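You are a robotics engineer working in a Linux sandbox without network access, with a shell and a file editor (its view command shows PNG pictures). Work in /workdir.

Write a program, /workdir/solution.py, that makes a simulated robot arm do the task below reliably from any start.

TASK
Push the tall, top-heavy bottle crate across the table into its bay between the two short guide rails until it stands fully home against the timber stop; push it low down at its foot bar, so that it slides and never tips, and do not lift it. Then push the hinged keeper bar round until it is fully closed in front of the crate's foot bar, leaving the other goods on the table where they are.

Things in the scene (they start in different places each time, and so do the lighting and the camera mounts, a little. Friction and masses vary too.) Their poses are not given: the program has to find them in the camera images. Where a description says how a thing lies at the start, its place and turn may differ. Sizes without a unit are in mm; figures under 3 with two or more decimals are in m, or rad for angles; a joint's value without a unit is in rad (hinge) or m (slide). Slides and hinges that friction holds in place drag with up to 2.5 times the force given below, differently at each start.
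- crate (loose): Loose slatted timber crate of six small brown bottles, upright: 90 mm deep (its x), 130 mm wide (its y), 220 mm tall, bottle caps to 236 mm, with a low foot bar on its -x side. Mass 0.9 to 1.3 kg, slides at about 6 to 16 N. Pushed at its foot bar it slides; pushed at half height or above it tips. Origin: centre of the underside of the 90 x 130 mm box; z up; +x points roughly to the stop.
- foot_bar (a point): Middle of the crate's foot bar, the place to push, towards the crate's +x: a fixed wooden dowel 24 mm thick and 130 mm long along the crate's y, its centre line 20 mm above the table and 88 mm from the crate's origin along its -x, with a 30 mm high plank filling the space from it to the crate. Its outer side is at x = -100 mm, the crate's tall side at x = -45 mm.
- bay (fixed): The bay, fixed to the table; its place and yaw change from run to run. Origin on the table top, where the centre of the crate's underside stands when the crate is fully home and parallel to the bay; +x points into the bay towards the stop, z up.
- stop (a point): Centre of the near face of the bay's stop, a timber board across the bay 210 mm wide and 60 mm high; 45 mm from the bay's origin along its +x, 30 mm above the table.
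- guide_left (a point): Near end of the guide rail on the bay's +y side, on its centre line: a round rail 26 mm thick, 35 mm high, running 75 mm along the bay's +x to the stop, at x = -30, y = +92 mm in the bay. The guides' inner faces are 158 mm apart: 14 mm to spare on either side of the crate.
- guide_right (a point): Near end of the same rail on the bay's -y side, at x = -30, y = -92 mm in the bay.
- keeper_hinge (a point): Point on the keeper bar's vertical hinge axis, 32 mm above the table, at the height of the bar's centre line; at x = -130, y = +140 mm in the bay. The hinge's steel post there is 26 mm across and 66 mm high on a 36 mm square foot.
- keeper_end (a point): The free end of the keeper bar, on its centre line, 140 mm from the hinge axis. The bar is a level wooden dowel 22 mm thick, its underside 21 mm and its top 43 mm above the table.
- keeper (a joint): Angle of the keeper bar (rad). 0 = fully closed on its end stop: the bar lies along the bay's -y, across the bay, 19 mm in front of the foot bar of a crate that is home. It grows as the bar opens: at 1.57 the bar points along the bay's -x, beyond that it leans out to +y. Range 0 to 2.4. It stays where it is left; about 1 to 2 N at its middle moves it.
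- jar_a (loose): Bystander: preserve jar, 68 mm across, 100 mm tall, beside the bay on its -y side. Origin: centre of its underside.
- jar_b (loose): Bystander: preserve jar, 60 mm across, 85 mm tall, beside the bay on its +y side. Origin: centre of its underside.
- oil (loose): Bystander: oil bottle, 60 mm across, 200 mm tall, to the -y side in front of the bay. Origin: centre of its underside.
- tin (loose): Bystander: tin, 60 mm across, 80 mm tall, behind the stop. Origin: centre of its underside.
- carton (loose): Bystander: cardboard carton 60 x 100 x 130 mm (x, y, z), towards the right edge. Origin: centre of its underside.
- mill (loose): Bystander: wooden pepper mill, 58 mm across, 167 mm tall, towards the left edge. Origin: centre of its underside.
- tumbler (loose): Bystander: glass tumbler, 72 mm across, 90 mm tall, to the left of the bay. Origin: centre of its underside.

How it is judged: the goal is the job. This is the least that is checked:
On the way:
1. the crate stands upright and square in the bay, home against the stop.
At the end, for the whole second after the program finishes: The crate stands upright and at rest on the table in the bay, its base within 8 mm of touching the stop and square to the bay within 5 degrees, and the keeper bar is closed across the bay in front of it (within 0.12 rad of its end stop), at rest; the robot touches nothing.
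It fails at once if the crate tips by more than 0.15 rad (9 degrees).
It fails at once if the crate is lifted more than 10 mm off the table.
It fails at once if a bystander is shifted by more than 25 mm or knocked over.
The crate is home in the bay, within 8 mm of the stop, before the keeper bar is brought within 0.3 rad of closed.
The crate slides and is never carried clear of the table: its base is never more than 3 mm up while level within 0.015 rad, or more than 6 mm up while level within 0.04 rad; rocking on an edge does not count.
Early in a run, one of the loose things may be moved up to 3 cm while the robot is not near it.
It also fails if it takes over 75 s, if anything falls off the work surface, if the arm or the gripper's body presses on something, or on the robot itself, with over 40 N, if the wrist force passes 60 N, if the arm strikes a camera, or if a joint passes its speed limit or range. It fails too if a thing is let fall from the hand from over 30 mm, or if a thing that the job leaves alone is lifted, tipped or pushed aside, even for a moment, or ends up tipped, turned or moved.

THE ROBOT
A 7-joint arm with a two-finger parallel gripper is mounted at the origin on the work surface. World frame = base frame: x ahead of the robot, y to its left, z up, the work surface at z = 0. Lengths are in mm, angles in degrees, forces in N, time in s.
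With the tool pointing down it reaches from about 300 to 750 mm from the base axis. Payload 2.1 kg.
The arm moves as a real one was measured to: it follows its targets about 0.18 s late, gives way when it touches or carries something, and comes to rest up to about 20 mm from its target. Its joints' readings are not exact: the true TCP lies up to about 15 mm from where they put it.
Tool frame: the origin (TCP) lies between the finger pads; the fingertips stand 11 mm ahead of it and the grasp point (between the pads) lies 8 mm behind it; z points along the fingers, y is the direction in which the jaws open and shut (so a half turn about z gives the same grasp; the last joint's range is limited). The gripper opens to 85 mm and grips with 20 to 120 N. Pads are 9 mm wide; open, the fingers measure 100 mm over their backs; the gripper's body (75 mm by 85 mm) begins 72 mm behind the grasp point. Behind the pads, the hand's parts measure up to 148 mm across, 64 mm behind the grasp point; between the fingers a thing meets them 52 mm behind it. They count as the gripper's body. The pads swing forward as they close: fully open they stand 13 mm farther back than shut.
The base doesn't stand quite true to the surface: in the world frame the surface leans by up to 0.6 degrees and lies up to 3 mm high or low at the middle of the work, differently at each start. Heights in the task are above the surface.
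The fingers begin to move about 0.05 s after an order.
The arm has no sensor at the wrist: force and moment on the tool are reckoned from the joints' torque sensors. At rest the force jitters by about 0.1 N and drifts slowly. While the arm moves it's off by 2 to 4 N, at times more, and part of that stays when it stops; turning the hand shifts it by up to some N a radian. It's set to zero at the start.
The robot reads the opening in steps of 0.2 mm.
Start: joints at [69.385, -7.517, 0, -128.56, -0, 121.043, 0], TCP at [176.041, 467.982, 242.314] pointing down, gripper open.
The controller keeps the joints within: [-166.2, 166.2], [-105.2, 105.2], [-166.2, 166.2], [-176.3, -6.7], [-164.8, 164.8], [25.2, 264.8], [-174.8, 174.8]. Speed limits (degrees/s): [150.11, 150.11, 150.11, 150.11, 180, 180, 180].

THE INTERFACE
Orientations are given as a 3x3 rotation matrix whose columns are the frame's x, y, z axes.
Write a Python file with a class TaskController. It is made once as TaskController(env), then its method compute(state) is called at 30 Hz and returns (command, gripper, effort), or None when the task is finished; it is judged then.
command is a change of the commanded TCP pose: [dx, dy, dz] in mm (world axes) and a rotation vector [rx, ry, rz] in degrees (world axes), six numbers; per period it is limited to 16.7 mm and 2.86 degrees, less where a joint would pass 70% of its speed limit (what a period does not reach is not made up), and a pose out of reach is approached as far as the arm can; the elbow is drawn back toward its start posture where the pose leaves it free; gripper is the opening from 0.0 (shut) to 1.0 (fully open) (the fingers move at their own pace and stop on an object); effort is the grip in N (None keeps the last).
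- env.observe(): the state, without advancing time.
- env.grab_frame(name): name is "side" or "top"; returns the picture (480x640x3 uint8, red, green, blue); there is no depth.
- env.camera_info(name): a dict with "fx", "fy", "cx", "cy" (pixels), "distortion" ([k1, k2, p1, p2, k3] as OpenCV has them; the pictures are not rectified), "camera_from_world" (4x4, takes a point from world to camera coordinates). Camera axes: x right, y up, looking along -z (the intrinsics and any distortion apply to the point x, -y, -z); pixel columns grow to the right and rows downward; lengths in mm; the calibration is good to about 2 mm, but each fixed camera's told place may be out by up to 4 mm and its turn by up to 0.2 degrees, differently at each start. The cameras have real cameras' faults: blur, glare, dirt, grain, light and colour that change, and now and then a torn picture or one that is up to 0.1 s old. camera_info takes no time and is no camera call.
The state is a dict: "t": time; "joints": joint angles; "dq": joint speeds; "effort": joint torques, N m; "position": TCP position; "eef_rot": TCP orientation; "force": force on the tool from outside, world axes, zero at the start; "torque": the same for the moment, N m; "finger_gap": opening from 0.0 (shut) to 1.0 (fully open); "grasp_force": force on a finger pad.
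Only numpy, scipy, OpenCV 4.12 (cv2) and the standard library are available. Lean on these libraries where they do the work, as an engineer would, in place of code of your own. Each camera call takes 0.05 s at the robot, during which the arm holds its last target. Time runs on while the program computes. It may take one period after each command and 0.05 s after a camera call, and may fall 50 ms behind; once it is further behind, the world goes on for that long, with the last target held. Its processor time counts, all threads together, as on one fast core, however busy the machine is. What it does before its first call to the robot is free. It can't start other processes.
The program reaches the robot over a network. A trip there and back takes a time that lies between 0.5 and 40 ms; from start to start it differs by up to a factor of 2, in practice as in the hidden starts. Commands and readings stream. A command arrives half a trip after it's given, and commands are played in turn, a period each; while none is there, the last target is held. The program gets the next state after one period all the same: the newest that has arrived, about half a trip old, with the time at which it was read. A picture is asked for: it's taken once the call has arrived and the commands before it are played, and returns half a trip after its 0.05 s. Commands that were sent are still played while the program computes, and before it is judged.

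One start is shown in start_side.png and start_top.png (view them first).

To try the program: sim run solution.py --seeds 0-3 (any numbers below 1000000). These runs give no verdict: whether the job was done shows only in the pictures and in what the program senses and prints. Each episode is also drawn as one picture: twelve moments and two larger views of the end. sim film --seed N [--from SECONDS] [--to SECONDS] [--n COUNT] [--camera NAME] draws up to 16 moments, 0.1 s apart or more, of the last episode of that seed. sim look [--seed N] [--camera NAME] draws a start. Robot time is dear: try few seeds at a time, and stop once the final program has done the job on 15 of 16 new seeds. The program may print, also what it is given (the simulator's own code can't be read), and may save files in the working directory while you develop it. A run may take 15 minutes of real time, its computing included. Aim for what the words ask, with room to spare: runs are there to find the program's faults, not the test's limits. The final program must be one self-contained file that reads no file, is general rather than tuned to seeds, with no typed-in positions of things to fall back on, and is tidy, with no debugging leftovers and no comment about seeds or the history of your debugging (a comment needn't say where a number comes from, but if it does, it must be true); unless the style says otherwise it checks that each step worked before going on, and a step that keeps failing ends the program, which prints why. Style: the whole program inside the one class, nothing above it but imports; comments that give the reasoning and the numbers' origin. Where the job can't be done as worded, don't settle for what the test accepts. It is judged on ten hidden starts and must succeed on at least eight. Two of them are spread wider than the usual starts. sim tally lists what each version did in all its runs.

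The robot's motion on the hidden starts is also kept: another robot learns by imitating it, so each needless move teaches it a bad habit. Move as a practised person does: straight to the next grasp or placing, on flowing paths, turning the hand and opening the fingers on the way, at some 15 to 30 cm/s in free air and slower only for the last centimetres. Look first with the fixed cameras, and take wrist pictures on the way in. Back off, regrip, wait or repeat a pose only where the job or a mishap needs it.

View /workdir/start_side.png

View /workdir/start_top.png

```bash
cd /workdir; ls -la; sim --help; sim run --help; sim look --help; sim film --help; nproc; python3 -c "import sys,numpy,scipy,cv2;print(sys.version,numpy.__version__,scipy.__version__)"
```

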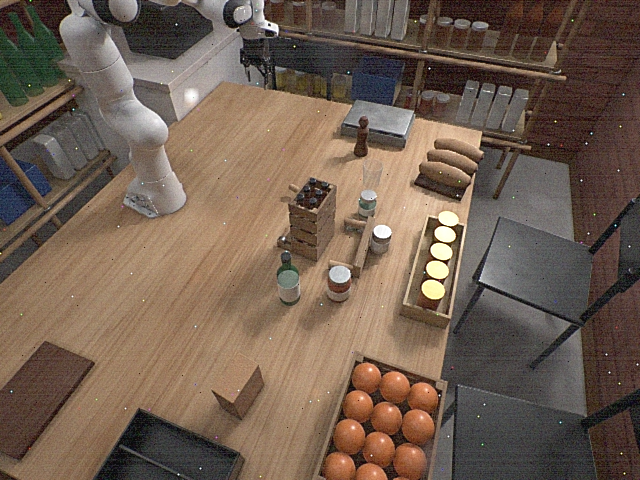

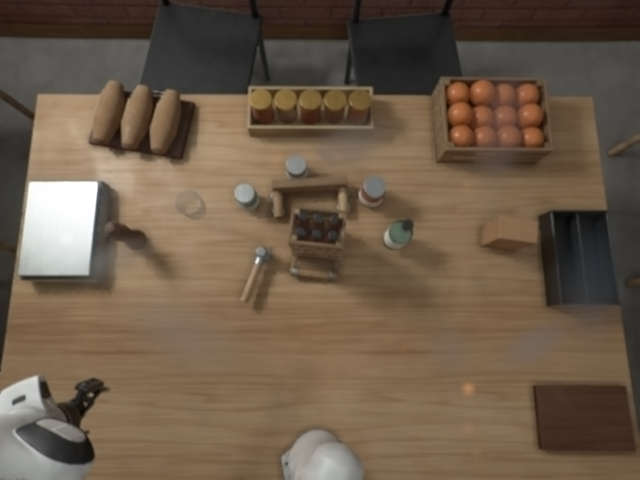

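```text
total 916
drwxr-xr-x  3 agent agent   4096 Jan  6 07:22 .
drwxr-xr-x 23 root  root    4096 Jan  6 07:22 ..
drwxr-xr-x  2 agent agent   4096 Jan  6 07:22 pics
-rw-r--r--  1 agent agent 631938 Jan  1  1970 start_side.png
-rw-r--r--  1 agent agent 289657 Jan  1  1970 start_top.png
usage: sim [-h] {run,look,film,tally} ...

positional arguments:
  {run,look,film,tally}

options:
  -h, --help            show this help message and exit
usage: sim run [-h] [--seeds SEEDS] [--film] program

positional arguments:
  program

options:
  -h, --help     show this help message and exit
  --seeds SEEDS
  --film
usage: sim look [-h] [--seed SEED] [--camera CAMERA]

options:
  -h, --help       show this help message and exit
  --seed SEED
  --camera CAMERA
usage: sim film [-h] [--seed SEED] [--from START] [--to STOP] [--n N]
                [--camera CAMERA]

options:
  -h, --help       show this help message and exit
  --seed SEED
  --from START
  --to STOP
  --n N
  --camera CAMERA
4
3.13.15 (main, Aug  5 2026, 12:25:43) [GCC 15.3.0] 2.3.5 1.16.1
```

```bash
cd /workdir; sim look --seed 1; sim look --seed 2 --camera top; ls -la pics; python3 -c "
import cv2,numpy as np
a=cv2.imread('start_top.png')[140:320,210:430];b=cv2.imread('start_side.png')[150:330,230:450]
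cv2.imwrite('z.png',np.hstack([cv2.resize(x,None,fx=4,fy=4,interpolation=cv2.INTER_CUBIC) for x in (a,b)]))"
```

View /workdir/z.png

```text
picture: /workdir/pics/look_1.png
picture: /workdir/pics/look_2.png
total 832
drwxr-xr-x 2 agent agent   4096 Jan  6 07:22 .
drwxr-xr-x 3 agent agent   4096 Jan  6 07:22 ..
-rw-r--r-- 1 agent agent 497944 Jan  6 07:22 look_1.png
-rw-r--r-- 1 agent agent 343191 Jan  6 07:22 look_2.png
```

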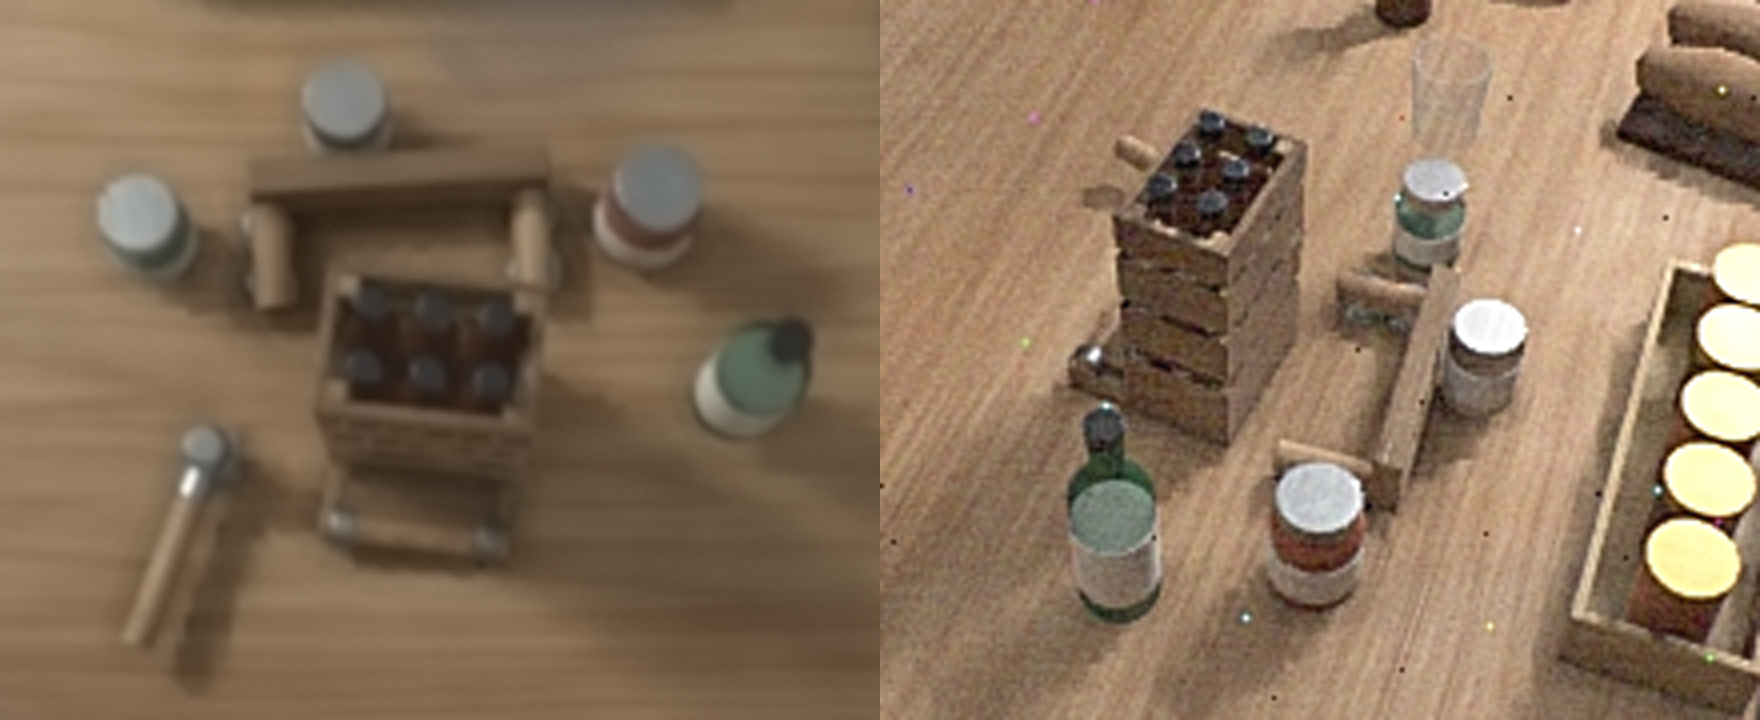

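```bash
cd /workdir; mkdir -p data; cat > probe.py <<'E'
import numpy as np, pickle, os, time
class TaskController:
    def __init__(s, env):
        s.env=env
    def compute(s, st):
        e=s.env
        d=dict(state=st, info={n:e.camera_info(n) for n in ('top','side')}, top=[], side=[])
        for i in range(3):
            for n in ('top','side'): d[n].append(e.grab_frame(n))
        k=len([f for f in os.listdir('/workdir/data') if f.endswith('pkl')])
        pickle.dump(d,open('/workdir/data/p%d.pkl'%time.time_ns(),'wb'))
        print(d['info'], st)
        return None
E
time sim run probe.py --seeds 0-1; ls data pics
```

```text
seed 0: ran (1.84 s)
  peaks (forces smoothed over 0.04 s; joint_speed as a share of its limit): {'wrist_N': 0.04, 'joint_speed': 0.0}
  printed:
    {'top': {'fx': 426.58666666666664, 'fy': 426.58666666666664, 'cx': 319.5, 'cy': 239.5, 'distortion': array([-0.05,  0.06,  0.  ,  0.  ,  0.  ]), 'camera_from_world': array([[ 2.45236260e-02, -9.99697297e-01, -1.97657349e-03,
            -2.25414066e+01],
           [ 9.80130216e-01,  2.36542413e-02,  1.96939677e-01,
            -5.65866869e+02],
           [-1.96833308e-01, -6.76697438e-03,  9.80413615e-01,
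            -1.09702186e+03],
           [ 0.00000000e+00,  0.00000000e+00,  0.00000000e+00,
             1.00000000e+00]])}, 'side': {'fx': 391.31, 'fy': 390.74, 'cx': 316.67, 'cy': 237.13, 'distortion': array([-0.05383,  0.0624 ,  0.00013,  0.00065, -0.02057]), 'camera_from_world': array([[ 9.41221416e-01,  3.37717355e-01, -7.01668536e-03,
            -5.32131206e+02],
           [-2.51938223e-01,  7.15688114e-01,  6.51396696e-01,
             1.16093815e+02],
           [ 2.25009727e-01, -6.11340749e-01,  7.58704890e-01,
            -1.39516456e+03],
           [ 0.00000000e+00,  0.00000000e+00,  0.00000000e+00,
             1.00000000e+00]])}} {'t': 0.0, 'joints': array([ 6.93846684e+01, -7.14783160e+00,  1.01115288e-03, -1.28539802e+02,
            1.84134048e-06,  1.21045940e+02,  9.96320372e-04]), 'dq': array([-0.16566308, -0.09472625, -0.16349086, -0.02804551,  0.05861736,
            0.25188786,  0.04122573]), 'effort': array([ -0.0981063 , -27.63384491,  -0.17399686,  23.6091526 ,
             0.67888938,   2.51747998,   0.04325877]), 'position': array([175.8854291 , 467.57996017, 239.25962415]), 'eef_rot': array([[ 3.52085607e-01,  9.35965391e-01, -2.12426875e-03],
           [ 9.35948317e-01, -3.52092015e-01, -5.65339578e-03],
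           [-6.03932085e-03,  2.27351631e-06, -9.99981763e-01]]), 'force': array([0., 0., 0.]), 'torque': array([-0.00262429, -0.00169749, -0.00394735]), 'grasp_force': 0.0, 'finger_gap': 1.0010655737704917}
seed 1: ran (1.83 s)
  peaks (forces smoothed over 0.04 s; joint_speed as a share of its limit): {'wrist_N': 0.05, 'joint_speed': 0.0}
  printed:
    {'top': {'fx': 426.58666666666664, 'fy': 426.58666666666664, 'cx': 319.5, 'cy': 239.5, 'distortion': array([-0.05,  0.06,  0.  ,  0.  ,  0.  ]), 'camera_from_world': array([[-1.24780517e-01, -9.92183554e-01,  1.27152958e-03,
             5.27656340e+01],
           [ 9.72920489e-01, -1.22106417e-01,  1.96254289e-01,
            -5.69271604e+02],
           [-1.94565016e-01,  2.57258088e-02,  9.80552210e-01,
            -1.07878397e+03],
           [ 0.00000000e+00,  0.00000000e+00,  0.00000000e+00,
             1.00000000e+00]])}, 'side': {'fx': 391.31, 'fy': 390.74, 'cx': 316.67, 'cy': 237.13, 'distortion': array([-0.05383,  0.0624 ,  0.00013,  0.00065, -0.02057]), 'camera_from_world': array([[ 9.27453436e-01,  3.73718727e-01, -1.28233262e-02,
            -5.11583918e+02],
           [-2.71252368e-01,  6.95977034e-01,  6.64859475e-01,
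             1.11721753e+02],
           [ 2.57395177e-01, -6.13147847e-01,  7.46858381e-01,
            -1.41253373e+03],
           [ 0.00000000e+00,  0.00000000e+00,  0.00000000e+00,
             1.00000000e+00]])}} {'t': 0.0, 'joints': array([ 6.93852966e+01, -7.14737268e+00,  1.21909387e-04, -1.28540412e+02,
            1.76473608e-04,  1.21047683e+02, -2.53000095e-04]), 'dq': array([-0.1417954 , -0.01204424,  0.17269073,  0.12835672,  0.0973021 ,
            0.11756991,  0.07204466]), 'effort': array([ -0.2434652 , -27.36000015,  -0.32252694,  23.72989444,
             0.7184414 ,   2.55284662,   0.04226374]), 'position': array([175.88801375, 467.58279   , 239.25337937]), 'eef_rot': array([[ 3.52070835e-01,  9.35970947e-01, -2.12440894e-03],
           [ 9.35953949e-01, -3.52077245e-01, -5.64079068e-03],
           [-6.02757224e-03, -2.39105109e-06, -9.99981834e-01]]), 'force': array([0., 0., 0.]), 'torque': array([ 0.00389528, -0.00891223,  0.00263677]), 'grasp_force': 0.0, 'finger_gap': 1.0010655737704917}
2 run
data:
p1799220180708637828.pkl
p1799220181483057278.pkl

pics:
look_1.png
look_2.png

real	0m11.840s
user	0m0.031s
sys	0m0.008s
```

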